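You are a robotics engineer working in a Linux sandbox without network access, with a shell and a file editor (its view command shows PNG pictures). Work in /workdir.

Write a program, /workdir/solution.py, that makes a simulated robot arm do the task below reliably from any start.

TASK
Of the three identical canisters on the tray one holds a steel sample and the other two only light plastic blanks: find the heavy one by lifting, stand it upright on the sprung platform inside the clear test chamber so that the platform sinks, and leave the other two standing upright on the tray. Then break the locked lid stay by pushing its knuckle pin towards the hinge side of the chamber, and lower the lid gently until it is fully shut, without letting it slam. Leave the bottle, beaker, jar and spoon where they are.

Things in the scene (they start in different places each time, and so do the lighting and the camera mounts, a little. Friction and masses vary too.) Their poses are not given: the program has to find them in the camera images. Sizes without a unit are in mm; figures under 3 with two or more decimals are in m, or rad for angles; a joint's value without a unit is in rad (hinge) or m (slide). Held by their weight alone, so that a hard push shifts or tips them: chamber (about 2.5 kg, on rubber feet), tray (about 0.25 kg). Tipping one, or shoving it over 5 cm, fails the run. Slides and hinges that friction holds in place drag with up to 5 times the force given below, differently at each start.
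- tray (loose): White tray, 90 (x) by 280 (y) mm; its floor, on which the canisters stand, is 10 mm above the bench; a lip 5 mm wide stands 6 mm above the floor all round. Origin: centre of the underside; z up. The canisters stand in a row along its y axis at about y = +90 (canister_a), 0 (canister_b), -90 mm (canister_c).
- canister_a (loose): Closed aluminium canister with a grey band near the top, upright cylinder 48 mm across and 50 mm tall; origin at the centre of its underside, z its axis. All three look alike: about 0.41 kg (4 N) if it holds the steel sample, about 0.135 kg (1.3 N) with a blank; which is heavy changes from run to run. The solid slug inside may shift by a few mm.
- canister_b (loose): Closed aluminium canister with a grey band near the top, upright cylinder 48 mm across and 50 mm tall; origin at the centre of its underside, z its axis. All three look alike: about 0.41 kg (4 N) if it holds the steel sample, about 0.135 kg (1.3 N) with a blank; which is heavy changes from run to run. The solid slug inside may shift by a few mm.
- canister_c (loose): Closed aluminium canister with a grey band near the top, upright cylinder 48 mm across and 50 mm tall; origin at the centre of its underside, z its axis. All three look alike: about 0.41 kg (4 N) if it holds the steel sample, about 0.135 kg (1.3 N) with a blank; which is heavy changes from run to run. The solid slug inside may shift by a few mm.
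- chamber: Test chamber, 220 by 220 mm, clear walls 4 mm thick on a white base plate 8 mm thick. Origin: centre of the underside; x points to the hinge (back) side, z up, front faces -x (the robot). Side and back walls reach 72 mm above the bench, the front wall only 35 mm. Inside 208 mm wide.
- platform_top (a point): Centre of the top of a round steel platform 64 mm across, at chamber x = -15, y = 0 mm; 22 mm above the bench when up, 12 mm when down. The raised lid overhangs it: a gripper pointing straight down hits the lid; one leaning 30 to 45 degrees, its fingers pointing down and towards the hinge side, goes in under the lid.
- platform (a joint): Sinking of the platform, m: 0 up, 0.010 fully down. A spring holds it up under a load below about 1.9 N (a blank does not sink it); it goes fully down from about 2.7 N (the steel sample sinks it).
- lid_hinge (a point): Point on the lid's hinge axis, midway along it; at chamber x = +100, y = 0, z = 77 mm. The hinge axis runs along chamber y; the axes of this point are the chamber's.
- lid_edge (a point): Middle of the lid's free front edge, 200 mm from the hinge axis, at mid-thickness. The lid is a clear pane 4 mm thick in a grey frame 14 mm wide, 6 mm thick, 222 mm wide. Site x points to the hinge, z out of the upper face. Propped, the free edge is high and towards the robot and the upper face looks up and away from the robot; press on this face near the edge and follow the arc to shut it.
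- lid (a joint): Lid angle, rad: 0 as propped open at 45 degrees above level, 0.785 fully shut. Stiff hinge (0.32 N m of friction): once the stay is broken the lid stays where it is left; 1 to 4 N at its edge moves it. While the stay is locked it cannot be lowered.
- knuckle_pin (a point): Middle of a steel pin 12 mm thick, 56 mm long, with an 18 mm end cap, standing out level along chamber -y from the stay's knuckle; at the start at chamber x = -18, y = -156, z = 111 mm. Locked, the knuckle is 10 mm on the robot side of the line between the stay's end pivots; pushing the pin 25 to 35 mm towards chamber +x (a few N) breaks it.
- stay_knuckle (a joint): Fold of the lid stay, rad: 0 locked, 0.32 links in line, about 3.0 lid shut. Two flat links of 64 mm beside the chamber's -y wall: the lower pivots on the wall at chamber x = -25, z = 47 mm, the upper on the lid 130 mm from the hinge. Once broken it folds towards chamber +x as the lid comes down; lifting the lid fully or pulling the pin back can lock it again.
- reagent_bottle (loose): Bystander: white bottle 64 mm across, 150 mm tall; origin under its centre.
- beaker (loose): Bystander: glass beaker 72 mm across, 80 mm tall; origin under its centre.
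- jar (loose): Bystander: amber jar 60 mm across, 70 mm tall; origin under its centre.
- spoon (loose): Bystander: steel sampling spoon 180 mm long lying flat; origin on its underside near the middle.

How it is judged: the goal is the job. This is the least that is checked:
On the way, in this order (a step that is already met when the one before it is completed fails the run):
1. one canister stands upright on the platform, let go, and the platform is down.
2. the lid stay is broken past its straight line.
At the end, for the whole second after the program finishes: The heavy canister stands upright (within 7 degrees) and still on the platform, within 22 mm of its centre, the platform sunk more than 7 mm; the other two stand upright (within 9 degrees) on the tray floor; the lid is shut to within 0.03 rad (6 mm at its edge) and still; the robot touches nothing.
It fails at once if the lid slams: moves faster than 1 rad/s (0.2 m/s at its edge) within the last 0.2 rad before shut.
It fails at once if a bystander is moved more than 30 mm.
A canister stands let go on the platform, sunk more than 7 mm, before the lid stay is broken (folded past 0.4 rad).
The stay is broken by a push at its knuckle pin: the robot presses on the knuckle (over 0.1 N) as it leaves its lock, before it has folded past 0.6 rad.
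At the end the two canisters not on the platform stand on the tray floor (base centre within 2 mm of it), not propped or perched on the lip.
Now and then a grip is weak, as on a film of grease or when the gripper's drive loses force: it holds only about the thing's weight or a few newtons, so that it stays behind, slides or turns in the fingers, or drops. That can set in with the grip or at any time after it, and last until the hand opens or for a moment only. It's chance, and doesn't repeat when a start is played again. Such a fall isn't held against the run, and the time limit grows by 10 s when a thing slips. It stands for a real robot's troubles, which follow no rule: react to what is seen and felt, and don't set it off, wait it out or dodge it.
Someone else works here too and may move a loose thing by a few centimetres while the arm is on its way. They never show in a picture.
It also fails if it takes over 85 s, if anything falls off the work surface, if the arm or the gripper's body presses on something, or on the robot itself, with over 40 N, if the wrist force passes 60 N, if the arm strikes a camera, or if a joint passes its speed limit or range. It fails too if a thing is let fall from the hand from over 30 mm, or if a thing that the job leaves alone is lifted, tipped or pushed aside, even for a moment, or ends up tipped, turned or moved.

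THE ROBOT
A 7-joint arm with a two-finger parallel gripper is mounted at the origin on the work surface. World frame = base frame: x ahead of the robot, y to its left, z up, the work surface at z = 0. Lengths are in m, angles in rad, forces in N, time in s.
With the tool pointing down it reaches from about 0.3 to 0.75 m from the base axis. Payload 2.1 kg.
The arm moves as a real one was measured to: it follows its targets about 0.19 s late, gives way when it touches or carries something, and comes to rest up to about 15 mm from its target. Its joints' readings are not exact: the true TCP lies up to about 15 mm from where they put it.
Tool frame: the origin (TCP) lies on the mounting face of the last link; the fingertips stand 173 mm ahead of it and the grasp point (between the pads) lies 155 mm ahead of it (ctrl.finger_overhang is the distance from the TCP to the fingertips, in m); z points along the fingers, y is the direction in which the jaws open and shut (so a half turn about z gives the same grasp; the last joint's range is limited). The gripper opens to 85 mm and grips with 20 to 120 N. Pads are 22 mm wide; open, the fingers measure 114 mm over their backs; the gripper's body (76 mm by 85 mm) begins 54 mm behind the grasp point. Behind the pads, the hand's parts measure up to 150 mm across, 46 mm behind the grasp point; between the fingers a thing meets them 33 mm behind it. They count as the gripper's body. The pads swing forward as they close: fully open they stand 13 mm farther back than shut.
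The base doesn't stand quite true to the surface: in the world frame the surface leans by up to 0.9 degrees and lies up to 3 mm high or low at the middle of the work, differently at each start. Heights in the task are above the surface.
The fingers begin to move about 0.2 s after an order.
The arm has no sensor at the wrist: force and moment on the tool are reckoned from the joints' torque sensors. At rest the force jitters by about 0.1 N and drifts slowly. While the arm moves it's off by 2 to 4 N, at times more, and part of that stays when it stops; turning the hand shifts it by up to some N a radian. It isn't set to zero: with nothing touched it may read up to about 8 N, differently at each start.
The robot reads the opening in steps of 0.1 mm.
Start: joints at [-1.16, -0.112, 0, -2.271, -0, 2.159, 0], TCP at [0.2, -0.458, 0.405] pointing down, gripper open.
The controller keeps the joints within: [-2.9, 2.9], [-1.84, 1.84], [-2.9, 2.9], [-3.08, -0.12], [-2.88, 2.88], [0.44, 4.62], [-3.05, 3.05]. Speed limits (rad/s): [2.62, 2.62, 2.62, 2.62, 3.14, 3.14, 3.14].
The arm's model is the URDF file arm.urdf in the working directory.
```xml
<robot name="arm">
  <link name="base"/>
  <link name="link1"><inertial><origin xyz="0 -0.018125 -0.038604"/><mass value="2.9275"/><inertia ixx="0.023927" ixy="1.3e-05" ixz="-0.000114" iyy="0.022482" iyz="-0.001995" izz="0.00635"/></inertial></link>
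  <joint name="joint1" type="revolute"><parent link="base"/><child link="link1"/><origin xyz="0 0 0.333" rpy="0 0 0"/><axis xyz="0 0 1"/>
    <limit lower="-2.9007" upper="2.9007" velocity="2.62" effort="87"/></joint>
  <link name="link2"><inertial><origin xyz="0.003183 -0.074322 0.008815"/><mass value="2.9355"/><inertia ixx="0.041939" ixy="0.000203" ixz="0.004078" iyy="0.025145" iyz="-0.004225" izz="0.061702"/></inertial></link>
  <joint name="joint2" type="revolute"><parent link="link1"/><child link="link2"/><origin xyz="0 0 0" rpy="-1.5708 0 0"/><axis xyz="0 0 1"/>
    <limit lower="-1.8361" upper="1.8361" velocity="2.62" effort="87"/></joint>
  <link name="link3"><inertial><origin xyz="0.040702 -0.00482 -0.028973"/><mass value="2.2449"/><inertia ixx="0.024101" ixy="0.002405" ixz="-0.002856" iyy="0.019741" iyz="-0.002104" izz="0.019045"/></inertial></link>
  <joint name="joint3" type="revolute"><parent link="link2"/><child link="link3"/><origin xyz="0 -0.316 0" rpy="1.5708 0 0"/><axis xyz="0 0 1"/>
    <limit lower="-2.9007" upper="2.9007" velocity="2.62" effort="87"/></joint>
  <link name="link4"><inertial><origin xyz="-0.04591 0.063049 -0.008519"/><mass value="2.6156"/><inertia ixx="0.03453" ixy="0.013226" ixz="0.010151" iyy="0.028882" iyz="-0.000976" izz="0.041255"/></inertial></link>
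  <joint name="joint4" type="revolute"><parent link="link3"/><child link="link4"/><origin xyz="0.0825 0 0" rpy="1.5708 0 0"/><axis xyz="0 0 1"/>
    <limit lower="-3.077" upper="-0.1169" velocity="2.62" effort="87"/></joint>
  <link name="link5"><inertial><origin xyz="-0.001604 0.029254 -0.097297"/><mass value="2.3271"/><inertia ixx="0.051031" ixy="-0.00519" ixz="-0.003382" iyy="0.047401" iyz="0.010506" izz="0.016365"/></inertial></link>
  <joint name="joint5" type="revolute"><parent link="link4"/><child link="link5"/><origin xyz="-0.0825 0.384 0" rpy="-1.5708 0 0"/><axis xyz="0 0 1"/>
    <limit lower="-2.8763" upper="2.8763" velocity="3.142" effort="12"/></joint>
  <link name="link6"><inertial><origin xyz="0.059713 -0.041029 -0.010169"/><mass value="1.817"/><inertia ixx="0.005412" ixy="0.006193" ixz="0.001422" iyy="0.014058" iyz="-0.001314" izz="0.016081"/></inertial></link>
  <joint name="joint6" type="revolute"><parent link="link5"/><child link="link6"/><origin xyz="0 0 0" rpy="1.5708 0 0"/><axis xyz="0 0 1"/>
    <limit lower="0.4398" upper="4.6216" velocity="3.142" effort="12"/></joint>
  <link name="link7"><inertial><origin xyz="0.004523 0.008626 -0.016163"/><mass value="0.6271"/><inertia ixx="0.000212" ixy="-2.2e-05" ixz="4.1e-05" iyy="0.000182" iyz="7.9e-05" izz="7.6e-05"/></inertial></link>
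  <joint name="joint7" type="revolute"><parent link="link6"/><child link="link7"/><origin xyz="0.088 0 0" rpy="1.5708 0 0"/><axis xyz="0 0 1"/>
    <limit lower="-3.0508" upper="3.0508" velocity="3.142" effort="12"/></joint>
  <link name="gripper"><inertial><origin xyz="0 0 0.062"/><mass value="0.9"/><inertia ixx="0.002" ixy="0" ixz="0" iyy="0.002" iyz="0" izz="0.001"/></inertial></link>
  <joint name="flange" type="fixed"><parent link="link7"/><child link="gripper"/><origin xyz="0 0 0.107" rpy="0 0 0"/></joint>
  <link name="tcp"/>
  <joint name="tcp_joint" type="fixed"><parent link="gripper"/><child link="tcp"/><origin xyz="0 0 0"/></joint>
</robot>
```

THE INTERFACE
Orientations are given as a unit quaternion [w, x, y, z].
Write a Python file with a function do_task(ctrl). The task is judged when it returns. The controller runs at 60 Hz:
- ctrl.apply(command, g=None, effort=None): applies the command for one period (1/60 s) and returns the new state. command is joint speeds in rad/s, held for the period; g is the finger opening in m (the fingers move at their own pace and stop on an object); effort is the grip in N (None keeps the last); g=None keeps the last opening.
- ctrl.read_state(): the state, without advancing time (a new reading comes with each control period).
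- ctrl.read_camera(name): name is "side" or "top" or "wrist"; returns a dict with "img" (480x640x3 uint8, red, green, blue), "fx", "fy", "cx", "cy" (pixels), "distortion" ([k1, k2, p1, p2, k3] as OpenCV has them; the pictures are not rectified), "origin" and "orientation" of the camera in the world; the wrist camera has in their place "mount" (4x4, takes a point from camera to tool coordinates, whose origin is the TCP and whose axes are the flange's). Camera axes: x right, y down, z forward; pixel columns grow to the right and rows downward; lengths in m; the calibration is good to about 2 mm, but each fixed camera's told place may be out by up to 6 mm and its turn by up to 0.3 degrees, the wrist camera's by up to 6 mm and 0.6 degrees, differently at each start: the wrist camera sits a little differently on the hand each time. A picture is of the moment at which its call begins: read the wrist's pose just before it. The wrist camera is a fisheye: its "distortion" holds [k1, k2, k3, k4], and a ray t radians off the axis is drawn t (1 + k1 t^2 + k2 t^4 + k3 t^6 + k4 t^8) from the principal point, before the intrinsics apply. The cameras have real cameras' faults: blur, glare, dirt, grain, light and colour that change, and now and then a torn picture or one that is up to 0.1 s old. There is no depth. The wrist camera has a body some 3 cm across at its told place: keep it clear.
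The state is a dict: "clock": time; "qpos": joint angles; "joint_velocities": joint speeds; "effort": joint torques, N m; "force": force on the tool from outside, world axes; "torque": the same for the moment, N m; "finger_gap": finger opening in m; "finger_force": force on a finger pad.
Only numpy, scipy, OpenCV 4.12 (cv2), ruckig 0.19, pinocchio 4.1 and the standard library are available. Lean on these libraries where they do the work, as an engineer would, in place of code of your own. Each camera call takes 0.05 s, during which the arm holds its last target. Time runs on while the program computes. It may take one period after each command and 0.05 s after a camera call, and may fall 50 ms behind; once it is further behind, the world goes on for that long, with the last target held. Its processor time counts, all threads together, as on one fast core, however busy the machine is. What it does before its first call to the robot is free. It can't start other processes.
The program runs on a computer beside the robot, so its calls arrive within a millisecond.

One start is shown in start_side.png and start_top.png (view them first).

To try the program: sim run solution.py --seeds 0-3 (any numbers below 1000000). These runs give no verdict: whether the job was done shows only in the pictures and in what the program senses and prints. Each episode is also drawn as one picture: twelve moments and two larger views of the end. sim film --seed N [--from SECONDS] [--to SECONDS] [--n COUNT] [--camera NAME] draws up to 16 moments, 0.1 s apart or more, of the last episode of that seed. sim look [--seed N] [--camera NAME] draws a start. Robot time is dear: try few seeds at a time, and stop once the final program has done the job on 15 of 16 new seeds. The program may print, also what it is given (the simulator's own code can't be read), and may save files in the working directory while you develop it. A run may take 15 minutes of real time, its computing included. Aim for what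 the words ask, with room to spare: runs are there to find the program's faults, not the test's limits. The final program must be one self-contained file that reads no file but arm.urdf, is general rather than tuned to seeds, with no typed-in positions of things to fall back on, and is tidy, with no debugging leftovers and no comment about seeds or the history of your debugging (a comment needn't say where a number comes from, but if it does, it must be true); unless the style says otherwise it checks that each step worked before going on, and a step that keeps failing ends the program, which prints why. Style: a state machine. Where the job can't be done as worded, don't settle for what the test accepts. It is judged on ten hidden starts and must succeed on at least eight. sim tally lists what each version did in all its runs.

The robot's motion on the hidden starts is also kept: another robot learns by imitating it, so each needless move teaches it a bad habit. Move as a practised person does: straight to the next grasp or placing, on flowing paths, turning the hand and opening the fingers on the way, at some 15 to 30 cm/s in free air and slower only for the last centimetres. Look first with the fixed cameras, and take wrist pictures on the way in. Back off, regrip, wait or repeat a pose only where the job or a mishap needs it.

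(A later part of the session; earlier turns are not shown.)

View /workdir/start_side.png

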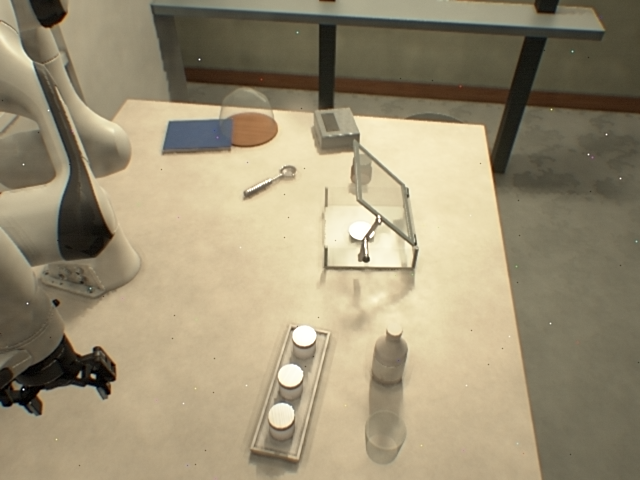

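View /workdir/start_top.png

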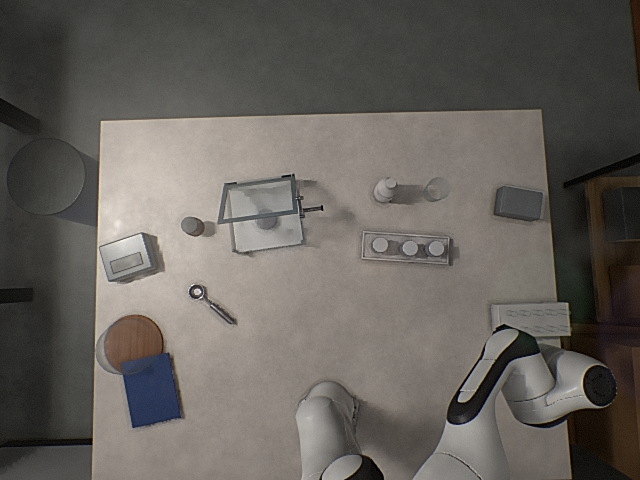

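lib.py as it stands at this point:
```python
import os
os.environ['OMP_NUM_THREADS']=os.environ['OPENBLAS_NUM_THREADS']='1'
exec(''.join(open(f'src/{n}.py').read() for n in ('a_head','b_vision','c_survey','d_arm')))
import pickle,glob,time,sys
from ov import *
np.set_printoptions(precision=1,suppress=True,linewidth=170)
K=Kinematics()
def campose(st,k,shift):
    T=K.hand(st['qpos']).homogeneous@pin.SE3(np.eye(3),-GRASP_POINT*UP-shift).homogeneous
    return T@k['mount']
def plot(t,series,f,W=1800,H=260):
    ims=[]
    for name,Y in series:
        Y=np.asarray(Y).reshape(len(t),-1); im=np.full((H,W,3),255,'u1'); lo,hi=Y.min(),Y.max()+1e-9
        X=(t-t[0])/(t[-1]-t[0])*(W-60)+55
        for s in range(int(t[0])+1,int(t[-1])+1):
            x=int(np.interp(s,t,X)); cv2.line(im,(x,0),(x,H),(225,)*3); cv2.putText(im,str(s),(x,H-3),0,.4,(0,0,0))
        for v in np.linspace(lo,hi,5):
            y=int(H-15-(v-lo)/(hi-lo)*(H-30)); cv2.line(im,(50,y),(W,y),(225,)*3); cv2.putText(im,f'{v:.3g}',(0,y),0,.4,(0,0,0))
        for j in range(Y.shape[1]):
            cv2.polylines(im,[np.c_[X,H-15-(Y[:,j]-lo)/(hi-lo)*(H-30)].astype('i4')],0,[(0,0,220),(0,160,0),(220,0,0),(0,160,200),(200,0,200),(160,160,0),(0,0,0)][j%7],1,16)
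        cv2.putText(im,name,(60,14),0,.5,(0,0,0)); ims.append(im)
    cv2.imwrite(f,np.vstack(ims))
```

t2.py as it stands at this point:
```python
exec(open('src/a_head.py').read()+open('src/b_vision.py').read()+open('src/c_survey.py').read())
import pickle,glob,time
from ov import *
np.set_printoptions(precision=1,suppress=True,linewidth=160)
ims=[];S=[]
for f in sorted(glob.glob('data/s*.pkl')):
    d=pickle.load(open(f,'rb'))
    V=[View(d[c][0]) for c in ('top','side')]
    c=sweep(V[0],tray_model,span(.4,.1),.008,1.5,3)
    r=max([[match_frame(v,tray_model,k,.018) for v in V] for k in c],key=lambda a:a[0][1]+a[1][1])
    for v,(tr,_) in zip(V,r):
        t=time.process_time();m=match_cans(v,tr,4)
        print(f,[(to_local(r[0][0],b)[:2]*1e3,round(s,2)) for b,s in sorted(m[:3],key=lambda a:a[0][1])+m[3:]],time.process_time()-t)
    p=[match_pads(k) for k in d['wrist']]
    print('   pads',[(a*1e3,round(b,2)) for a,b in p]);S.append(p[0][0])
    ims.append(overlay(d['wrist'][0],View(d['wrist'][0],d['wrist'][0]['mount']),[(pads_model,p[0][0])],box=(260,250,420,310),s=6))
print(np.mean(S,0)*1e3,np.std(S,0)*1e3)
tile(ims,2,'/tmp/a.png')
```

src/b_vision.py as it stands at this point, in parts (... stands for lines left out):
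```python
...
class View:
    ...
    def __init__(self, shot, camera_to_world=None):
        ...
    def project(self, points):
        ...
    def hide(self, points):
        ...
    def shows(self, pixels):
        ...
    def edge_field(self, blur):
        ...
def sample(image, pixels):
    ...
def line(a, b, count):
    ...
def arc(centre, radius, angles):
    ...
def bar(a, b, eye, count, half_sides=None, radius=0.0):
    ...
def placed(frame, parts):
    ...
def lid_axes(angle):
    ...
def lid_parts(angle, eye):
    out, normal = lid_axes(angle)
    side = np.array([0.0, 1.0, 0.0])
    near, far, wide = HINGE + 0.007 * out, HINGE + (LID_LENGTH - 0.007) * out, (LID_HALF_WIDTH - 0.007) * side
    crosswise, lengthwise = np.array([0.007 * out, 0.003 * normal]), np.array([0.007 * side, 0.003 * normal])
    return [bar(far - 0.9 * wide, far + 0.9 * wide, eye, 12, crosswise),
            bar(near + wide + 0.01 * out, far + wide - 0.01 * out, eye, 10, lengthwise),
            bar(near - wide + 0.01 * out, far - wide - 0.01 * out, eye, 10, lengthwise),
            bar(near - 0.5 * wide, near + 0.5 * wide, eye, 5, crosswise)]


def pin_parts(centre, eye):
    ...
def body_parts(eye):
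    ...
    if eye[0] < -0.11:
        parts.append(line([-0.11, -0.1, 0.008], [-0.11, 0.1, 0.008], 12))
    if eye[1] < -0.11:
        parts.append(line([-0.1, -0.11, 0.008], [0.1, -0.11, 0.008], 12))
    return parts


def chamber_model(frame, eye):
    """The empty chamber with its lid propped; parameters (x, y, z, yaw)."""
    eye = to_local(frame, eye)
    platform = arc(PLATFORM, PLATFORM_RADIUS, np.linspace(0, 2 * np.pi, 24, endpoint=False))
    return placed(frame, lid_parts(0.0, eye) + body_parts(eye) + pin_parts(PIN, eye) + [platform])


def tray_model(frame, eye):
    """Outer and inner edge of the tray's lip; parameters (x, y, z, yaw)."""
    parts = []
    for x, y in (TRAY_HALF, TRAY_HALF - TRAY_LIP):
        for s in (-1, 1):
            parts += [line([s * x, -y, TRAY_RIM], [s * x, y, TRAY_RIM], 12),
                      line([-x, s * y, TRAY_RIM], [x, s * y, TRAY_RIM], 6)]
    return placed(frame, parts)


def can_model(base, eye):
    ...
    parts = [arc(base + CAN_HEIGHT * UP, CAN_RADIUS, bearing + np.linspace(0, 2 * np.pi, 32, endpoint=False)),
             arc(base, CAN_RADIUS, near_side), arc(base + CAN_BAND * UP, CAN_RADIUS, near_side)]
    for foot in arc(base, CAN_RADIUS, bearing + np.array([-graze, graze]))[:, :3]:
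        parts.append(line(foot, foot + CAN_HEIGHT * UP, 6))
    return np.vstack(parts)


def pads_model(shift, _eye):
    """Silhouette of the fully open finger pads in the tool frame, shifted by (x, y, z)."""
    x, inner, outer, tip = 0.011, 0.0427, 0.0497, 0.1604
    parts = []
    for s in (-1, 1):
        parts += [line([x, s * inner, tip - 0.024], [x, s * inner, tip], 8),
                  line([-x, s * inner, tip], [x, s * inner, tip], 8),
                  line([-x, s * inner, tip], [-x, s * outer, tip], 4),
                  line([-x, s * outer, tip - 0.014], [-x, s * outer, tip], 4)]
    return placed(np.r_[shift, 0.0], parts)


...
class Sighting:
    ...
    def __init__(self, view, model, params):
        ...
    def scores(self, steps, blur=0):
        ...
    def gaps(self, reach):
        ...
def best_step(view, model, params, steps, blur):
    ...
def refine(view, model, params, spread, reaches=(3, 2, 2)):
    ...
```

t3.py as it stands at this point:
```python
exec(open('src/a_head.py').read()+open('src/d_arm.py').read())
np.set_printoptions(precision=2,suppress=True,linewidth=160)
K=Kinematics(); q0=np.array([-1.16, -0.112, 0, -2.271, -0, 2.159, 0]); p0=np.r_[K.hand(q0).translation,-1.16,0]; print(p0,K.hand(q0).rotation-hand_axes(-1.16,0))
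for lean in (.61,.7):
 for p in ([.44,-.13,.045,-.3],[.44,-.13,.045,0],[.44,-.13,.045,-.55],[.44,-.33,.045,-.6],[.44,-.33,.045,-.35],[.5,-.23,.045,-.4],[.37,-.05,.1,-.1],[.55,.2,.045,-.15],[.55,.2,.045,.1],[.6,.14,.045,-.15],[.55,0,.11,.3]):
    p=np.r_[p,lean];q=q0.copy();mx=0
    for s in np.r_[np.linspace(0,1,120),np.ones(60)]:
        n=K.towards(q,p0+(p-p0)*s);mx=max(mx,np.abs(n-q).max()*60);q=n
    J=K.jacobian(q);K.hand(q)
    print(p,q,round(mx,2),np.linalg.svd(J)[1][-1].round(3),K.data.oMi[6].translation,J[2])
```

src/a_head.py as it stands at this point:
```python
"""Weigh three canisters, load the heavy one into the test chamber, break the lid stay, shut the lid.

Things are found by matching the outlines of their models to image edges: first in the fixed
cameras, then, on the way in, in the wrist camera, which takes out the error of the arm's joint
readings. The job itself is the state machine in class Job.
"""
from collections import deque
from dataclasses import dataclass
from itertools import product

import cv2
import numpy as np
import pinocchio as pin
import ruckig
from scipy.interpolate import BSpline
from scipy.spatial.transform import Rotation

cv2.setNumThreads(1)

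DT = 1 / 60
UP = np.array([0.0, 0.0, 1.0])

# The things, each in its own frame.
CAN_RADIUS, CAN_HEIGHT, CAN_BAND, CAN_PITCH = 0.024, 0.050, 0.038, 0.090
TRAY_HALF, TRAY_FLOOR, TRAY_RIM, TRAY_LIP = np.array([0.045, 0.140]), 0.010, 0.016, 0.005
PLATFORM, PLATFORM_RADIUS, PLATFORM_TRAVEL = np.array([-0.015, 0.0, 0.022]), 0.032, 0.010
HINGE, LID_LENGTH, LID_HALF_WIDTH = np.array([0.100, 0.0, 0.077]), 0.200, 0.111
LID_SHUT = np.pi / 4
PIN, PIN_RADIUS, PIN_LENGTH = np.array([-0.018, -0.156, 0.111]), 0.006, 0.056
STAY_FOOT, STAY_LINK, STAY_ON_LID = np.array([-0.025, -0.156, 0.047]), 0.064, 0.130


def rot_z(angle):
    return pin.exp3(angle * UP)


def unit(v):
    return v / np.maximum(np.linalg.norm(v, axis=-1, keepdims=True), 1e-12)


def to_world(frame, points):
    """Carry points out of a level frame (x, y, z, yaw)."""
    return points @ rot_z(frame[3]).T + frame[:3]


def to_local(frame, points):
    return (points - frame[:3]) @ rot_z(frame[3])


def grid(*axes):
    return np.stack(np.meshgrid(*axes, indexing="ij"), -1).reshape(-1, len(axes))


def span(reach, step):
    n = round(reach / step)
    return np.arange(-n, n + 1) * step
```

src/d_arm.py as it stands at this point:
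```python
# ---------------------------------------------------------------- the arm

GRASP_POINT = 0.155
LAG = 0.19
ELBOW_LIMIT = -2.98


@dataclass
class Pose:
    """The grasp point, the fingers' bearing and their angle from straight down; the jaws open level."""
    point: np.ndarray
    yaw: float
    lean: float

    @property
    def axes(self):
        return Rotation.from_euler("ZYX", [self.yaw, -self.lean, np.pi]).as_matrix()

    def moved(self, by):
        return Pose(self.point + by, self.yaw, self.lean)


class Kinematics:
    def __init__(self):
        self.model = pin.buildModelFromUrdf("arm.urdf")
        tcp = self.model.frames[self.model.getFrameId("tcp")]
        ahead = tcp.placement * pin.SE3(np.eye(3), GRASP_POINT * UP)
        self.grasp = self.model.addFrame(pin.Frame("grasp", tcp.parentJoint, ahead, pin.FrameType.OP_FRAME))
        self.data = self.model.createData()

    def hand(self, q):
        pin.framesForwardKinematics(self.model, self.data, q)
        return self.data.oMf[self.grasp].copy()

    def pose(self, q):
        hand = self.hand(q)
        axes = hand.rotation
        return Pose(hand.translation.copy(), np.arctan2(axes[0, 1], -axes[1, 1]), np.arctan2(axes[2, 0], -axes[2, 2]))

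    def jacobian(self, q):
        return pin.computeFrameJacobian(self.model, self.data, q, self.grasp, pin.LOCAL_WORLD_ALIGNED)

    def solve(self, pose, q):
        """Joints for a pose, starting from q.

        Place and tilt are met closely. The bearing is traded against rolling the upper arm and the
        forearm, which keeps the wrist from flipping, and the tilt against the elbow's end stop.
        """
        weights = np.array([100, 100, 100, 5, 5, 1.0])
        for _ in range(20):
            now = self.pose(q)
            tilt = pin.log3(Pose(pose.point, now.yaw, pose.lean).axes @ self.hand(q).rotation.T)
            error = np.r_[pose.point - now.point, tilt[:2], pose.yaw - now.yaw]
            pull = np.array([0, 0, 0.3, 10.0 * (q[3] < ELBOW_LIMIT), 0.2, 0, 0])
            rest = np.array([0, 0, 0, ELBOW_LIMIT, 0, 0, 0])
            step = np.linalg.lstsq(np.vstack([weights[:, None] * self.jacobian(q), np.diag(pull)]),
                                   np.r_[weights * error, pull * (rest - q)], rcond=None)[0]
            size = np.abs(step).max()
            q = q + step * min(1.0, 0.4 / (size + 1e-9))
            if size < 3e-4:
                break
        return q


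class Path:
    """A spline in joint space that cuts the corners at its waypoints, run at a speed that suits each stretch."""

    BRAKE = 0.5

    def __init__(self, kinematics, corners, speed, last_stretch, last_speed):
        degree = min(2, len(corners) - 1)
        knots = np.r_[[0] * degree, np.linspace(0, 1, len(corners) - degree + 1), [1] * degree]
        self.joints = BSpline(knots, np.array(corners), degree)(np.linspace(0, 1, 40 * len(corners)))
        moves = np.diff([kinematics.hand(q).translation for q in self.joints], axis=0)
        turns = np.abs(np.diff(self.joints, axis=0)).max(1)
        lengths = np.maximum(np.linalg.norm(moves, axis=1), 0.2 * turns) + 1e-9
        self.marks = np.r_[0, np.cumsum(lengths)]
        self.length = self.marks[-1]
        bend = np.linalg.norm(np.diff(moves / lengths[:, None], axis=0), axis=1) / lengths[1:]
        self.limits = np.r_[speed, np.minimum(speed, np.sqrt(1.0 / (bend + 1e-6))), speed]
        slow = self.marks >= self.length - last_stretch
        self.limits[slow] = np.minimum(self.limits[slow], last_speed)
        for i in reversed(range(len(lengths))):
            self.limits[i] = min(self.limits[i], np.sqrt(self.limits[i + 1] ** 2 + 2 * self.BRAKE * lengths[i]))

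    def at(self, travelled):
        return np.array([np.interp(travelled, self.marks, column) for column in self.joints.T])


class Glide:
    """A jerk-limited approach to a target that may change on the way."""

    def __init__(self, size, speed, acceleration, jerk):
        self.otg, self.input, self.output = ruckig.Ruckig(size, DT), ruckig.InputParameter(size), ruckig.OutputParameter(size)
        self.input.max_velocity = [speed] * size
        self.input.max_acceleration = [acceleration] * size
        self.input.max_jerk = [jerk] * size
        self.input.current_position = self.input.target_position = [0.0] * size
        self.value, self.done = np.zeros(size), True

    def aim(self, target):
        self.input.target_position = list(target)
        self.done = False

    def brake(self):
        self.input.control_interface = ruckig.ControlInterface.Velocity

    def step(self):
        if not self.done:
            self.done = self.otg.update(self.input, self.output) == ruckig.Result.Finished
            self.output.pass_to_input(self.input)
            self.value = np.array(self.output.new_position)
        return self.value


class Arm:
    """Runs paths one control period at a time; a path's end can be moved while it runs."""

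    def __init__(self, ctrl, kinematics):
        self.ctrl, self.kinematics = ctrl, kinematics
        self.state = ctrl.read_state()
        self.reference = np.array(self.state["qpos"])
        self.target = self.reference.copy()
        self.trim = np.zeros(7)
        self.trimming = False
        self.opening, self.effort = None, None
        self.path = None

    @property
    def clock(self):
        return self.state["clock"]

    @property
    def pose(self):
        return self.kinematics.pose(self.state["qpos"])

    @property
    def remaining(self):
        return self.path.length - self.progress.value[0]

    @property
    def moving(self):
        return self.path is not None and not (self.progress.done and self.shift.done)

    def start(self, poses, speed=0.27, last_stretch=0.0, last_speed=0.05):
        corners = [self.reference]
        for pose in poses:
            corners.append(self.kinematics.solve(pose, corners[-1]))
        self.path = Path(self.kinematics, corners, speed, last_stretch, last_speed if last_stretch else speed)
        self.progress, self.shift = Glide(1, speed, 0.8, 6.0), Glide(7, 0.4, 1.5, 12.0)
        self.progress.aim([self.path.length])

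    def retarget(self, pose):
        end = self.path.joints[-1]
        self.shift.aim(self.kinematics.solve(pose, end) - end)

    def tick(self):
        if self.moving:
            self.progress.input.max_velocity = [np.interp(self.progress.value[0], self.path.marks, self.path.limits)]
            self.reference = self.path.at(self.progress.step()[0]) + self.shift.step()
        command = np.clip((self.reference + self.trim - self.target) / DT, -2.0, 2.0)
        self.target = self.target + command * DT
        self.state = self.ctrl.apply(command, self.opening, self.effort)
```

```bash
cd /workdir; python3 - <<'E'
s=open('src/b_vision.py').read()
s=s.replace('''lengthwise),
            bar(near - 0.5 * wide, near + 0.5 * wide, eye, 5, crosswise)]''','lengthwise)]')
a=s.index("def chamber_model");b=s.index("def tray_model")
s=s[:a]+'''def stay_geometry(swing):
    """The pin's centre and the lid's angle when the stay's lower link leans by swing towards the hinge."""
    centre = STAY_FOOT + STAY_LINK * np.array([np.sin(swing), 0.0, np.cos(swing)])
    back, _, rise = (centre - HINGE) * [-1, 0, 1]
    apart = np.hypot(back, rise)
    corner = np.arccos(np.clip((STAY_ON_LID ** 2 + apart ** 2 - STAY_LINK ** 2) / (2 * STAY_ON_LID * apart), -1, 1))
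    return centre, LID_SHUT - np.arctan2(rise, back) - corner


def chamber_model(frame, eye, swing=STAY_LOCKED, empty=True):
    """The whole chamber; parameters (x, y, z, yaw)."""
    eye = to_local(frame, eye)
    centre, angle = stay_geometry(swing)
    parts = lid_parts(angle, eye) + body_parts(eye) + pin_parts(centre, eye)
    if empty:
        parts.append(arc(PLATFORM, PLATFORM_RADIUS, np.linspace(0, 2 * np.pi, 24, endpoint=False)))
    return placed(frame, parts)


def pin_model(swing, eye, frame):
    """The knuckle pin alone; parameter (swing)."""
    return placed(frame, pin_parts(stay_geometry(swing[0])[0], to_local(frame, eye)))


def lid_model(params, eye):
    """Posts, base plate and lid; parameters (x, y, z, yaw, lid angle)."""
    eye = to_local(params, eye)
    return placed(params, lid_parts(params[4], eye) + body_parts(eye))


'''+s[b:]
s=s.replace('''def pads_model''','''def row_model(shift, eye, bases):
    """Several canisters shifted as one; parameters (x, y, z)."""
    return np.vstack([can_model(base + shift, eye)[::2] for base in bases])


def pads_model''')
open('src/b_vision.py','w').write(s)
s=open('src/a_head.py').read()
s=s.replace("PIN, PIN_RADIUS, PIN_LENGTH = np.array([-0.018, -0.156, 0.111]), 0.006, 0.056","PIN_RADIUS, PIN_LENGTH = 0.006, 0.056")
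s=s.replace("0.064, 0.130\n","0.064, 0.130\nSTAY_LOCKED, STAY_STRAIGHT = 0.109, 0.265    # lean of the lower link towards the hinge\n")
s=s.replace("from itertools","from functools import partial\nfrom itertools")
open('src/a_head.py','w').write(s)

s=open('src/d_arm.py').read()
s=s.replace("corners, speed, last_stretch, last_speed):","corners, speed, slow):")
s=s.replace('''        slow = self.marks >= self.length - last_stretch
        self.limits[slow] = np.minimum(self.limits[slow], last_speed)
''','''        for stretch, limit in slow:
            within = self.marks >= self.length - stretch
            self.limits[within] = np.minimum(self.limits[within], limit)
''')
s=s[:s.index("class Arm:")]+'''class Arm:
    """Runs paths one control period at a time; a path's end can be moved while it runs.

    Friction and load leave the joints short of their targets. At low speed a trim integrates the
    difference between the joints and where an arm with the same lag, but no friction, would be.
    """

    def __init__(self, ctrl, kinematics):
        self.ctrl, self.kinematics = ctrl, kinematics
        self.state = ctrl.read_state()
        self.reference = np.array(self.state["qpos"])
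        self.target, self.ideal = self.reference.copy(), self.reference.copy()
        self.ideal_speed, self.trim = np.zeros(7), np.zeros(7)
        self.opening = None
        self.path = self.progress = self.shift = None
        self.wrenches = deque(maxlen=300)

    @property
    def clock(self):
        return self.state["clock"]

    @property
    def hand(self):
        return self.kinematics.hand(self.state["qpos"])

    @property
    def pose(self):
        return self.kinematics.pose(self.state["qpos"])

    @property
    def remaining(self):
        return self.path.length - self.progress.value[0]

    @property
    def moving(self):
        return self.path is not None and not (self.progress.done and self.shift.done)

    def wrench(self, seconds):
        """Mean force and moment over the last seconds."""
        return np.mean(list(self.wrenches)[-round(seconds / DT):], axis=0)

    def start(self, poses, speed, slow=()):
        """Set off through the poses; slow holds (length before the end, speed) pairs."""
        corners = [self.reference]
        for pose in poses:
            corners.append(self.kinematics.solve(pose, corners[-1]))
        self.path = Path(self.kinematics, corners, speed, slow)
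        self.progress, self.shift = Glide(1, speed, 0.8, 6.0), Glide(7, 0.4, 1.5, 12.0)
        self.progress.aim([self.path.length])

    def retarget(self, pose):
        end = self.path.joints[-1]
        self.shift.aim(self.kinematics.solve(pose, end) - end)

    def brake(self):
        self.progress.brake()
        self.shift.brake()
        while self.moving:
            self.tick()

    def tick(self, trimming=True):
        if self.moving:
            self.progress.input.max_velocity = [np.interp(self.progress.value[0], self.path.marks, self.path.limits)]
            self.reference = self.path.at(self.progress.step()[0]) + self.shift.step()
        command = np.clip((self.reference + self.trim - self.target) / DT, -2.0, 2.0)
        self.target = self.target + command * DT
        before = self.clock
        self.state = self.ctrl.apply(command, self.opening, GRIP_FORCE)
        self.wrenches.append(np.r_[self.state["force"], self.state["torque"]])
        for _ in range(round((self.clock - before) / DT)):
            self.ideal_speed += DT * (self.reference - self.ideal - LAG * self.ideal_speed) / LAG_INERTIA
            self.ideal += DT * self.ideal_speed
        if trimming:
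            gain = 3.0 / (1 + (np.abs(self.ideal_speed).max() / 0.5) ** 2)
            self.trim = np.clip(self.trim + gain * DT * (self.ideal - self.state["qpos"]), -0.06, 0.06)

    def wait(self, seconds, trimming=False):
        for _ in range(round(seconds / DT)):
            self.tick(trimming)


'''
s=s.replace("LAG = 0.19\n","GRIP_FORCE = 60.0\nLAG, LAG_INERTIA = 0.19, 0.018    # target - joints = LAG * speed + LAG_INERTIA * acceleration\n")
s=s.replace('''    def moved(self, by):
        return Pose(self.point + by, self.yaw, self.lean)
''','''    def moved(self, by):
        return Pose(self.point + by, self.yaw, self.lean)

    def back(self, distance):
        return self.moved(-distance * self.axes[:, 2])
''')
open('src/d_arm.py','w').write(s)
E
cat > src/e_job.py <<'E'
# ---------------------------------------------------------------- the job

CRUISE, NEAR, CREEP = 0.27, 0.06, 0.035
LEAN = 0.65                # lets the hand in under the raised lid, so canisters are gripped this way from the start
GRIP_HEIGHT = 0.040        # keeps the knuckles above the neighbouring canisters
READY_GAP = 0.070          # lets the fingers in between the canisters
HEFT = 0.035
BLANK_WEIGHT, SAMPLE_WEIGHT = 1.3, 4.0
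FINGER_BACK, FINGERTIP_HALF, FINGERTIP_AHEAD = 0.0145, 0.008, 0.0184    # of the shut fingers
PIN_PUSH = 0.030
PRESS_RADIUS, PRESS_SIDE = 0.178, -0.060
GOOD_CAN, GOOD_CHAMBER = 0.40, 0.50
TRIES = 4

# Grasp-point frame: what the hand, with a canister in it or shut, hides from the wrist camera.
HAND_HULL = np.array([[x, side * y, z] for side in (-1, 1) for x, y, z in
                      [(-0.038, 0.045, -0.125), (0.03, 0.045, -0.155), (-0.02, 0.08, -0.105), (-0.02, 0.075, -0.04)]])
HELD_HULL = np.vstack([HAND_HULL, grid([-0.046], [-0.026, 0.026], [0.016]), grid([-0.012], [-0.04, 0.04], [0.018])])
SHUT_HULL = np.vstack([HAND_HULL, grid([-0.012], [-0.016, 0.016], [0.02])])

# Grasp-point frame: the backs of the fingers at READY_GAP, where they reach below a canister's top.
FINGER_BACKS = grid([-0.012, 0.0, 0.012], [-0.05, 0.05], [-0.03, -0.015, 0.0, 0.008])


class Failure(Exception):
    pass


class Job:
    """The state machine: each state is a method that does one step, checks it, and returns the next state."""

    def __init__(self, ctrl, kinematics):
        self.ctrl = ctrl
        self.arm = Arm(ctrl, kinematics)
        self.setbacks = {}
        self.camera_shift = np.zeros(3)
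        self.chamber = self.tray = None
        self.swing = STAY_LOCKED
        self.cans = []          # base centres
        self.weights = {}       # by canister
        self.current = 0
        self.tare = None        # wrench with the hand empty
        self.rest = None        # the hand's pose as it gripped
        self.held = None        # the held canister's base, relative to the grasp point

    def run(self):
        state = self.survey
        while state is not None:
            print(f"{self.arm.clock:5.1f} s  {state.__name__}")
            state = state()

    def retry(self, state, why):
        self.setbacks[why] = self.setbacks.get(why, 0) + 1
        if self.setbacks[why] >= TRIES:
            raise Failure(f"{why}, {TRIES} times")
        print(f"         {why}")
        return state

    # ---- helpers

    def wrist_view(self, hull=None):
        hand = self.arm.kinematics.hand(self.ctrl.read_state()["qpos"]).homogeneous
        shot = self.ctrl.read_camera("wrist")
        mount = np.array(shot["mount"])
        mount[:3, 3] -= self.camera_shift + GRASP_POINT * UP
        view = View(shot, hand @ mount)
        if hull is not None:
            view.hide(hull @ hand[:3, :3].T + hand[:3, 3])
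        return view

    def follow(self, look=None, marks=(), stop=None):
        """Run the started path. Returns False, with the arm braked, if stop() fires or the goal isn't seen.

        look() is called as each mark (a distance from the path's end) is passed, and again if it
        returns None; otherwise it gives the corrected goal.
        """
        arm = self.arm
        marks, misses = list(marks), 0
        while arm.moving:
            arm.tick()
            if stop is not None and stop():
                arm.brake()
                return False
            if marks and arm.remaining < marks[0]:
                goal = look()
                if goal is not None:
                    arm.retarget(goal)
                misses = 0 if goal is not None else misses + 1
                if misses >= 3 and len(marks) == 1:
                    arm.brake()
                    return False
                if misses % 3 == 0:
                    marks.pop(0)
        return True

    def work_fingers(self, opening):
        """Order an opening and wait until the fingers have stopped."""
        arm = self.arm
        arm.opening = opening
        arm.wait(0.25)
        gaps = deque([arm.state["finger_gap"]], maxlen=5)
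        for _ in range(90):
            arm.tick(trimming=False)
            gaps.append(arm.state["finger_gap"])
            if len(gaps) == gaps.maxlen and np.ptp(gaps) < 0.0004:
                break

    def hand_empty(self):
        return abs(self.arm.state["finger_gap"] - 2 * CAN_RADIUS) > 0.008

    def at_chamber(self, point, turn, lean):
        return Pose(to_world(self.chamber, np.asarray(point, float)), self.chamber[3] + turn, lean)

    def grip_pose(self):
        """Fingers pointing away from the robot's base, turned as far as the neighbours demand."""
        base = self.cans[self.current]
        others = np.delete(self.cans, self.current, axis=0)

        def merit(pose):
            backs = pose.point + FINGER_BACKS @ pose.axes.T
            room = np.linalg.norm(backs[:, None, :2] - others[:, :2], axis=2).min() - CAN_RADIUS
            return min(room, 0.012) - 0.012 * abs(pose.yaw - bearing)

        bearing = np.arctan2(base[1], base[0])
        return max((Pose(base + GRIP_HEIGHT * UP, bearing + turn, LEAN) for turn in span(0.4, 0.1)), key=merit)

    def see_can(self, view, guess, reach):
        steps = grid(span(reach, 0.003), span(reach, 0.003), [0.0])
        base, score = search(view, can_model, guess, grid([0.0], [0.0], span(0.007, 0.007)), steps, [0.02] * 3)
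        print('   can',((base-guess)*1e3).round(1),round(score,2),round(self.arm.clock,2)) #DBG
        return base if score > GOOD_CAN else None

    def see_held_can(self, view):
        """Update where the canister sits in the hand; False if it isn't seen there."""
        point = self.arm.pose.point
        steps = grid(span(0.006, 0.003), span(0.004, 0.002), span(0.012, 0.002))
        tiles = grid([0.0], [0.0], [0.0, -0.024])
        base, score = search(view, can_model, point + self.held, tiles, steps, [0.005, 0.005, 0.02])
        print('   held',((base-point)*1e3).round(1),round(score,2),round(self.arm.clock,2)) #DBG
        if score > GOOD_CAN:
            self.held = base - point
        return score > GOOD_CAN

    def see_chamber(self, view, empty):
        """Update the chamber's frame, searching more widely if it isn't where it was."""
        model = partial(chamber_model, swing=self.swing, empty=empty)
        steps = grid(span(0.012, 0.004), span(0.012, 0.004), span(0.012, 0.004), span(0.04, 0.04))
        for reach in (0.0, 0.028):
            tiles = grid(span(reach, 0.028), span(reach, 0.028), [0.0], [0.0])
            frame, score = search(view, model, self.chamber, tiles, steps, [0.02, 0.02, 0.01, 0.03])
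            print('   chamber',reach,((frame-self.chamber)*1e3).round(1),round(score,2),round(self.arm.clock,2)) #DBG
            if score > GOOD_CHAMBER + (0.0 if reach else 0.12):
                self.chamber = frame
                return True
        return False

    def load(self, seconds):
        """Weight in the hand, from the force and from its moment about the flange."""
        change = self.arm.wrench(seconds) - self.tare
        lever = GRASP_POINT * np.sin(self.rest.lean)
        by_force, by_moment = -change[2], change[3:] @ rot_z(self.rest.yaw)[:, 1] / lever
        print('   load',round(by_force,2),round(by_moment,2)) #DBG
        return (by_force + by_moment) / 2

    # ---- states

    def survey(self):
        """Find the chamber, the tray and the canisters in the fixed cameras, and the wrist camera's seat."""
        views = [View(self.ctrl.read_camera(name)) for name in ("top", "side")]
        self.camera_shift, pads_score = match_pads(self.ctrl.read_camera("wrist"))
        chamber, chamber_score = find_frame(views, chamber_model)
        self.tray, tray_score = find_frame(views, tray_model)
        self.cans = find_cans(views, self.tray)
        print('   ',self.camera_shift.round(4),pads_score,chamber.round(3),chamber_score,self.tray.round(3),tray_score,self.cans) #DBG
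        self.arm.tick(trimming=False)
        if pads_score < 0.6 or chamber_score < GOOD_CHAMBER or tray_score < 0.4 or self.cans is None:
            return self.retry(self.survey, "the things were not all found")
        self.chamber = chamber
        return self.reach_can

    def reach_can(self):
        arm, goal = self.arm, self.grip_pose()
        here = arm.pose
        leaving = [here.back(0.07)] if here.point[2] < goal.point[2] + 0.05 else []
        arm.opening = READY_GAP
        arm.start(leaving + [goal.back(0.07 if leaving else 0.11), goal.back(0.04), goal], CRUISE, [(0.045, NEAR)])
        far = [True]

        def look():
            view = self.wrist_view()
            if arm.remaining > 0.06:
                steps = grid(span(0.024, 0.004), span(0.048, 0.004), span(0.012, 0.006))
                shift, score = search(view, partial(row_model, bases=self.cans), np.zeros(3),
                                      grid([-0.024, 0.024], [0.0], [0.0]), steps, [0.03] * 3)
                print('   row',(shift*1e3).round(1),round(score,2)) #DBG
                if score > GOOD_CAN:
                    self.cans = self.cans + shift
            base = self.see_can(view, self.cans[self.current], 0.036)
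            if base is None:
                return None
            self.cans[self.current] = base
            return Pose(base + GRIP_HEIGHT * UP, goal.yaw, LEAN)

        if not self.follow(look, [mark for mark in (0.19, 0.10) if mark < arm.remaining - 0.07] + [0.045]):
            return self.retry(self.reach_can, "the canister was not seen on the way in")
        arm.wait(0.2, trimming=True)
        self.tare = arm.wrench(1.0)
        return self.grip_can

    def grip_can(self):
        arm = self.arm
        base = self.see_can(self.wrist_view(), self.cans[self.current], 0.009)
        if base is not None:
            self.cans[self.current] = base
        print('   off',((self.cans[self.current] + GRIP_HEIGHT * UP - arm.pose.point)@rot_z(arm.pose.yaw)*1e3).round(1),arm.pose.lean) #DBG
        if np.linalg.norm(self.cans[self.current] + GRIP_HEIGHT * UP - arm.pose.point) > 0.010:
            return self.retry(self.reach_can, "the canister was not between the pads")
        self.work_fingers(0.0)
        print('   gap',arm.state['finger_gap'],arm.state['finger_force']) #DBG
        if self.hand_empty():
            self.work_fingers(READY_GAP)
            return self.retry(self.reach_can, "the fingers did not close on the canister")
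        self.rest = arm.pose
        self.held = self.cans[self.current] - self.rest.point
        return self.weigh_can

    def weigh_can(self):
        """The force reading is only true on average while the arm moves, so it is taken during the lift."""
        arm, floor = self.arm, self.cans[self.current][2]
        arm.start([self.rest.moved(HEFT * UP)], 0.04)
        lifted_at = None
        while arm.moving:
            arm.tick()
            if lifted_at is None and arm.pose.point[2] > self.rest.point[2] + 0.003:
                lifted_at = arm.clock
        arm.wait(0.1, trimming=True)
        seen = self.see_held_can(self.wrist_view())
        if lifted_at is None or self.hand_empty() or not seen or arm.pose.point[2] + self.held[2] < floor + 0.6 * HEFT:
            return self.debug_lost #DBG
        self.weights[self.current] = weight = self.load(arm.clock - lifted_at)
        print(f"         canister {self.current} weighs {weight:.1f} N")
        return self.carry_can if weight > (BLANK_WEIGHT + SAMPLE_WEIGHT) / 2 else self.return_can

    def debug_lost(self): #DBG
        print('LOST',self.arm.state['finger_gap']) #DBG
        for _ in range(3): #DBG
            for c in ('wrist','side','top'): self.ctrl.read_camera(c) #DBG
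            self.arm.wait(.3) #DBG

    def return_can(self):
        arm = self.arm
        height = self.cans[self.current][2] - self.held[2] - 0.001
        height = max(height, self.rest.point[2] - 0.001)
        arm.start([self.rest.moved((height - self.rest.point[2]) * UP)], 0.08, [(0.010, CREEP)])
        self.follow()
        arm.wait(0.1, trimming=True)
        print('   down',((arm.pose.point-self.rest.point)*1e3).round(1),self.load(.8)) #DBG
        self.work_fingers(READY_GAP)
        self.current += 1
        if self.current == 3:
            raise Failure("no canister was heavy")
        return self.reach_can

    def platform_pose(self):
        """The hand's pose with the held canister on the sunk platform."""
        point = to_world(self.chamber, PLATFORM - PLATFORM_TRAVEL * UP)
        turn = np.clip(np.arctan2(point[1], point[0]) - self.chamber[3], -0.15, 0.15)
        return Pose(point - self.held[2] * UP, self.chamber[3] + turn, self.rest.lean)

    def carry_route(self, here, goal):
        x, y, _ = to_local(self.chamber, here.point)
        turn = goal.yaw - self.chamber[3]
        route = []
        if y < -0.15:
            route += [here.moved((0.125 - here.point[2]) * UP),
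                      self.at_chamber([min(x, -0.13), max(y, -0.2), 0.135], here.yaw / 2 - self.chamber[3], goal.lean)]
        return route + [self.at_chamber([-0.13, -0.02, 0.13], turn, goal.lean),
                        goal.moved(0.045 * UP - 0.005 * rot_z(goal.yaw)[:, 0]), goal.moved(0.02 * UP), goal]

    def carry_can(self):
        arm = self.arm
        arm.start(self.carry_route(arm.pose, self.platform_pose()), CRUISE, [(0.09, 0.14), (0.022, CREEP)])

        def look():
            view = self.wrist_view()
            if arm.remaining < 0.1:
                self.see_held_can(view)
            hand = arm.hand
            view.hide(HELD_HULL @ hand.rotation.T + hand.translation)
            return self.platform_pose() if self.see_chamber(view, empty=True) else None

        if not self.follow(look, [0.25, 0.15, 0.07], self.hand_empty):
            return self.debug_lost #DBG
        arm.wait(0.15, trimming=True)
        return self.release_can

    def release_can(self):
        arm = self.arm
        print('   at',(to_local(self.chamber,arm.pose.point+self.held)*1e3).round(1),self.load(.1),arm.pose.lean,arm.pose.yaw-self.chamber[3]) #DBG
        self.work_fingers(READY_GAP)
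        base = self.see_can(self.wrist_view(), arm.pose.point + self.held, 0.009)
        if base is not None: print('   can in chamber',(to_local(self.chamber,base)*1e3).round(1)) #DBG
        return self.break_stay

    def pin_pose(self, push):
        """The shut fingers' back against the pin, that far into its push; the hand leans clear of the lid."""
        centre, _ = stay_geometry(np.arcsin(np.sin(STAY_LOCKED) + max(push, 0.0) / STAY_LINK))
        return self.at_chamber(centre + [min(push, 0.0) - PIN_RADIUS - FINGER_BACK, 0.0, -0.004], np.pi / 2, 0.28)

    def pin_route(self, here):
        route = []
        if to_local(self.chamber, here.point)[1] > -0.11:
            route += [here.back(0.12), self.at_chamber([-0.135, -0.12, 0.17], 0.7, 0.15)]
        return route + [self.pin_pose(-0.04).back(0.04), self.pin_pose(-0.015), self.pin_pose(0.01), self.pin_pose(PIN_PUSH)]

    def break_stay(self):
        arm = self.arm
        arm.start(self.pin_route(arm.pose), CRUISE, [(PIN_PUSH + 0.05, 0.10), (PIN_PUSH + 0.015, 0.05)])
        start = arm.pose.point

        def watch():
            if np.linalg.norm(arm.pose.point - start) > 0.06:
                arm.opening = 0.0
            return False

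        def look():
            return self.pin_pose(PIN_PUSH) if self.see_chamber(self.wrist_view(SHUT_HULL), empty=False) else None

        if not self.follow(look, [0.12, 0.065], watch):
            return self.debug_lost #DBG
        arm.wait(0.2, trimming=True)
        view = self.wrist_view(SHUT_HULL)
        swing, score = search(view, partial(pin_model, frame=self.chamber), np.array([STAY_LOCKED]),
                              grid(np.arange(0.0, 0.9, 0.2)), grid(span(0.1, 0.02)), [0.5])
        print('   swing',swing,score,stay_geometry(swing[0]),arm.wrench(.2).round(1)) #DBG
        self.swing = swing[0]
        return self.shut_lid

    def lid_pose(self, angle):
        """The shut fingertips on the lid's upper face at that angle."""
        out, normal = lid_axes(angle)
        contact = HINGE + PRESS_RADIUS * out + 0.002 * normal
        return self.at_chamber(contact + [FINGERTIP_HALF, PRESS_SIDE, FINGERTIP_AHEAD], np.pi / 2, 0.0)

    def lid_route(self, here, angle):
        above = self.lid_pose(angle - 0.1)
        return [here.back(0.03).moved(-0.012 * rot_z(self.chamber[3])[:, 0]),
                self.at_chamber([-0.015, -0.175, 0.27], np.pi / 2, 0.12), above.moved(0.03 * UP), above]

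    def shut_lid(self):
        arm = self.arm
        angle = stay_geometry(self.swing)[1]
        end = LID_SHUT + 0.035
        stroke = PRESS_RADIUS * (end - angle)
        arm.start(self.lid_route(arm.pose, angle) + [self.lid_pose(a) for a in np.linspace(angle, end, 7)],
                  CRUISE, [(stroke + 0.012, 0.075), (0.025, CREEP)])

        def look():
            return self.lid_pose(end) if self.see_chamber(self.wrist_view(SHUT_HULL), empty=False) else None

        if not self.follow(look, [stroke + 0.07, stroke + 0.025]):
            return self.debug_lost #DBG
        arm.wait(0.2, trimming=True)
        print('   lid',((arm.pose.point-self.lid_pose(LID_SHUT).point)*1e3).round(1),arm.wrench(.1).round(1)) #DBG
        return self.leave

    def leave(self):
        arm = self.arm
        arm.start([arm.pose.moved(0.08 * UP)], CRUISE)
        self.follow()
        arm.wait(0.2)
        for view in (View(self.ctrl.read_camera("side")), self.wrist_view(SHUT_HULL)):
            steps = grid(span(0.015, 0.003), span(0.015, 0.003), span(0.008, 0.004), [0.0], span(0.08, 0.02))
            found, score = search(view, lid_model, np.r_[self.chamber, LID_SHUT], np.zeros((1, 5)), steps, [0.02, 0.02, 0.01, 0.05, 0.2])
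            print('   final',((found-np.r_[self.chamber, LID_SHUT])*1e3).round(1),score) #DBG
        return None


def do_task(ctrl):
    kinematics = Kinematics()
    try:
        Job(ctrl, kinematics).run()
        print("Done.")
    except Failure as failure:
        print(f"Stopped: {failure}.")
E
cat >> src/c_survey.py <<'E'
def find_frame(views, model):
    """A model's level frame on the bench, from the top and the side view, and its score in the worse one."""
    matches = max(([match_frame(view, model, guess, 0.018) for view in views]
                   for guess in sweep(views[0], model, span(0.4, 0.1), 0.008, 1.5, 3)),
                  key=lambda pair: pair[0][1] + pair[1][1])
    return np.mean([frame for frame, _ in matches], axis=0), min(score for _, score in matches)


def find_cans(views, tray):
    """The three canisters' bases, from the robot's right to its left, or None."""
    rows = [sorted(match_cans(view, tray, 3), key=lambda match: match[0][1]) for view in views]
    rows = [row for row in rows if len(row) == 3 and min(score for _, score in row) > 0.4]
    if not rows:
        return None
    bases = np.array([[base for base, _ in row] for row in rows])
    if np.ptp(bases, axis=0).max() < CAN_RADIUS:
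        return bases.mean(axis=0)
    return bases[np.argmax([sum(score for _, score in row) for row in rows])]


E
sed -i "s/'d_arm')/'d_arm','e_job')/" lib.py
cat > t7.py <<'E'
from lib import *
# offline clearance of planned paths, with a point model of the hand
def hand_pts(gap):
    h=gap/2; fw=np.interp(gap,[0,.048,.085],[0,.003,.013])
    P=[grid(span(.011,.011),[-h-.0145,-h,h,h+.0145],np.linspace(-.03,.018,5)-fw),grid([-.014,.014],[-h-.033,h+.033],[-.046+.013-fw,-.028-fw]),grid([-.02,.02],[-.07,-.04,.04,.07],[-.1,-.09]),grid([-.02,.02],[-.055,.055],[-.07])]
    a=np.linspace(0,6.28,16)
    for r,z in [(.043,-.075),(.043,-.11),(.043,-.15),(.05,-.16),(.055,-.2),(.055,-.25),(.055,-.3)]: P.append(np.c_[r*np.cos(a),r*np.sin(a),z+0*a])
    P.append(grid([-.097,-.067],[0,.031],[-.14,-.11]))
    return np.vstack(P)
def obst(lid=0):
    out,_=lid_axes(lid)
    return dict(lid=np.array([HINGE+u*out+[0,v,0] for u in np.linspace(0,.2,21) for v in span(.111,.0111)]),
      walls=np.vstack([grid(span(.11,.01),[-.107,.107],[.05,.072]),grid([-.107],span(.11,.01),[.035])]),
      pin=grid([-.018],np.linspace(-.186,-.125,8),[.111]),stay=np.vstack([line([-.025,-.126,.047],[-.018,-.126,.111],6)[:,:3],line([-.018,-.126,.111],[.008,-.126,.169],6)[:,:3],[[.008,-.135,.169]]]))
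from scipy.spatial import cKDTree
class C:
    def read_state(s): return dict(qpos=np.array([-1.16,-.112,0,-2.271,0,2.159,0]),clock=0)
def run(j,poses,gap,can=False,name='',lid=0,cut=0):
    t=time.process_time();j.arm.start(poses,.27);t=time.process_time()-t; p=j.arm.path; O={k:cKDTree(to_world(j.chamber,v)) for k,v in obst(lid).items()}
    O['cans']=cKDTree(np.vstack([arc(c+.05*UP,r,np.linspace(0,6.28,20))[:,:3] for i,c in enumerate(j.cans) if i!=j.current for r in (.024,.012)]))
    d={k:1 for k in O}; tilt=0
    for q,m in zip(p.joints[::3],p.marks[::3]):
        if m>p.length-cut: break
        H=K.hand(q); P=hand_pts(gap(m) if callable(gap) else gap)@H.rotation.T+H.translation
        if can: P=np.vstack([P]+[arc(H.translation+z*UP,.024,np.linspace(0,6.28,12))[:,:3] for z in (-.04,-.02,.01)])
        for k in O: d[k]=min(d[k],O[k].query(P)[0].min())
    j.arm.reference=p.joints[-1]; j.arm.state['qpos']=p.joints[-1]; e=j.arm.pose
    print(f' {name:6}',{k:int(v*1e3) for k,v in d.items() if v<.06},f'L={p.length:.2f} q4min={p.joints[:,3].min():.2f} q5={np.abs(p.joints[:,4]).max():.2f} yawerr={e.yaw-poses[-1].yaw:.2f} leanerr={e.lean-poses[-1].lean:.2f} roll={j.arm.hand.rotation[2,1]:.3f} t={t:.3f}')
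for ch,tr,cur in [([.55,.134,0,-.15],[.51,-.215,0,-.2],2),([.55,.2,0,-.15],[.43,-.22,0,.18],2),([.53,.13,0,.15],[.43,-.22,0,-.2],0),([.62,.2,0,.15],[.5,-.26,0,.18],1),([.62,.13,0,-.15],[.47,-.24,0,0],0)]:
    j=Job(C(),K); j.chamber=np.array(ch);j.cans=to_world(np.array(tr),grid([0],[-.085,0,.085],[.01])); j.current=cur;print(ch,tr)
    g=j.grip_pose(); run(j,[g.back(.11),g.back(.04),g],.07,name='reach'); j.rest=j.arm.pose; j.held=-.04*UP
    run(j,[j.rest.moved(HEFT*UP)],.048,True,'lift')
    run(j,j.carry_route(j.arm.pose,j.platform_pose()),.048,True,'carry')
    run(j,j.pin_route(j.arm.pose),lambda m:.07 if m<.15 else 0,name='pin',cut=.045)
    run(j,j.lid_route(j.arm.pose,.05),0,name='lid',lid=.05,cut=.02)
E
python3 t7.py
```

```text
[0.55, 0.134, 0, -0.15] [0.51, -0.215, 0, -0.2]
 reach  {'pin': 15, 'cans': 11} L=0.57 q4min=-2.84 q5=0.00 yawerr=0.00 leanerr=0.00 roll=-0.000 t=0.002
 lift   {'pin': 22, 'cans': 21} L=0.04 q4min=-2.68 q5=0.00 yawerr=0.00 leanerr=0.00 roll=-0.000 t=0.001
 carry  {'lid': 16, 'walls': 22, 'pin': 21, 'stay': 58, 'cans': 23} L=0.58 q4min=-2.99 q5=0.94 yawerr=0.03 leanerr=0.00 roll=-0.002 t=0.003
 pin    {'lid': 27, 'walls': 33, 'pin': 18, 'stay': 22} L=0.57 q4min=-2.83 q5=0.48 yawerr=0.00 leanerr=-0.00 roll=-0.001 t=0.003
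 lid    {'lid': 24, 'walls': 34, 'pin': 5, 'stay': 9} L=0.28 q4min=-2.34 q5=0.45 yawerr=0.00 leanerr=0.00 roll=-0.000 t=0.002
[0.55, 0.2, 0, -0.15] [0.43, -0.22, 0, 0.18]
 reach  {'cans': 12} L=0.70 q4min=-2.87 q5=2.66 yawerr=0.20 leanerr=-0.00 roll=-0.011 t=0.002
 lift   {'cans': 22} L=0.09 q4min=-2.68 q5=2.66 yawerr=0.17 leanerr=-0.01 roll=-0.009 t=0.001
 carry  {'lid': 6, 'walls': 9, 'pin': 12, 'stay': 11, 'cans': 24} L=0.84 q4min=-2.81 q5=2.56 yawerr=0.05 leanerr=0.00 roll=-0.003 t=0.005
 pin    {'lid': 27, 'walls': 33, 'pin': 18, 'stay': 22} L=0.57 q4min=-2.76 q5=0.68 yawerr=0.00 leanerr=-0.00 roll=-0.001 t=0.003
 lid    {'lid': 24, 'walls': 34, 'pin': 4, 'stay': 9} L=0.28 q4min=-2.36 q5=0.48 yawerr=0.00 leanerr=0.00 roll=-0.000 t=0.002
[0.53, 0.13, 0, 0.15] [0.43, -0.22, 0, -0.2]
 reach  {'cans': 12} L=1.42 q4min=-2.73 q5=0.38 yawerr=0.01 leanerr=-0.00 roll=-0.001 t=0.003
 lift   {'cans': 10} L=0.04 q4min=-2.30 q5=0.33 yawerr=0.01 leanerr=-0.00 roll=-0.001 t=0.001
 carry  {'lid': 18, 'walls': 21, 'cans': 19} L=0.55 q4min=-2.69 q5=0.32 yawerr=0.00 leanerr=0.00 roll=-0.000 t=0.002
 pin    {'lid': 31, 'walls': 36, 'pin': 16, 'stay': 21} L=0.50 q4min=-2.41 q5=0.28 yawerr=0.00 leanerr=-0.00 roll=-0.000 t=0.002
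 lid    {'lid': 24, 'walls': 34, 'pin': 4, 'stay': 10} L=0.28 q4min=-1.41 q5=0.24 yawerr=0.00 leanerr=0.00 roll=0.000 t=0.002
[0.62, 0.2, 0, 0.15] [0.5, -0.26, 0, 0.18]
 reach  {'cans': 13} L=0.49 q4min=-2.75 q5=0.45 yawerr=0.02 leanerr=0.00 roll=-0.001 t=0.002
 lift   {'cans': 11} L=0.04 q4min=-2.60 q5=0.29 yawerr=0.03 leanerr=0.00 roll=-0.002 t=0.001
 carry  {'lid': 18, 'walls': 23, 'cans': 18} L=0.58 q4min=-2.86 q5=0.49 yawerr=0.00 leanerr=0.00 roll=-0.000 t=0.002
 pin    {'lid': 27, 'walls': 34, 'pin': 19, 'stay': 23} L=0.55 q4min=-2.57 q5=0.34 yawerr=0.00 leanerr=-0.00 roll=-0.000 t=0.003
 lid    {'lid': 24, 'walls': 34, 'pin': 4, 'stay': 10} L=0.28 q4min=-1.84 q5=0.31 yawerr=0.00 leanerr=0.00 roll=-0.000 t=0.002
[0.62, 0.13, 0, -0.15] [0.47, -0.24, 0, 0]
 reach  {'cans': 15} L=0.46 q4min=-2.69 q5=0.66 yawerr=0.04 leanerr=0.00 roll=-0.002 t=0.002
 lift   {'cans': 13} L=0.04 q4min=-2.56 q5=0.43 yawerr=0.05 leanerr=0.00 roll=-0.003 t=0.001
 carry  {'lid': 18, 'walls': 19, 'pin': 59, 'stay': 58, 'cans': 16} L=0.61 q4min=-2.85 q5=0.64 yawerr=0.03 leanerr=0.00 roll=-0.002 t=0.003
 pin    {'lid': 27, 'walls': 33, 'pin': 19, 'stay': 23} L=0.54 q4min=-2.63 q5=0.42 yawerr=0.00 leanerr=-0.00 roll=-0.000 t=0.003
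 lid    {'lid': 24, 'walls': 34, 'pin': 4, 'stay': 9} L=0.28 q4min=-2.09 q5=0.38 yawerr=0.00 leanerr=0.00 roll=-0.000 t=0.002
```

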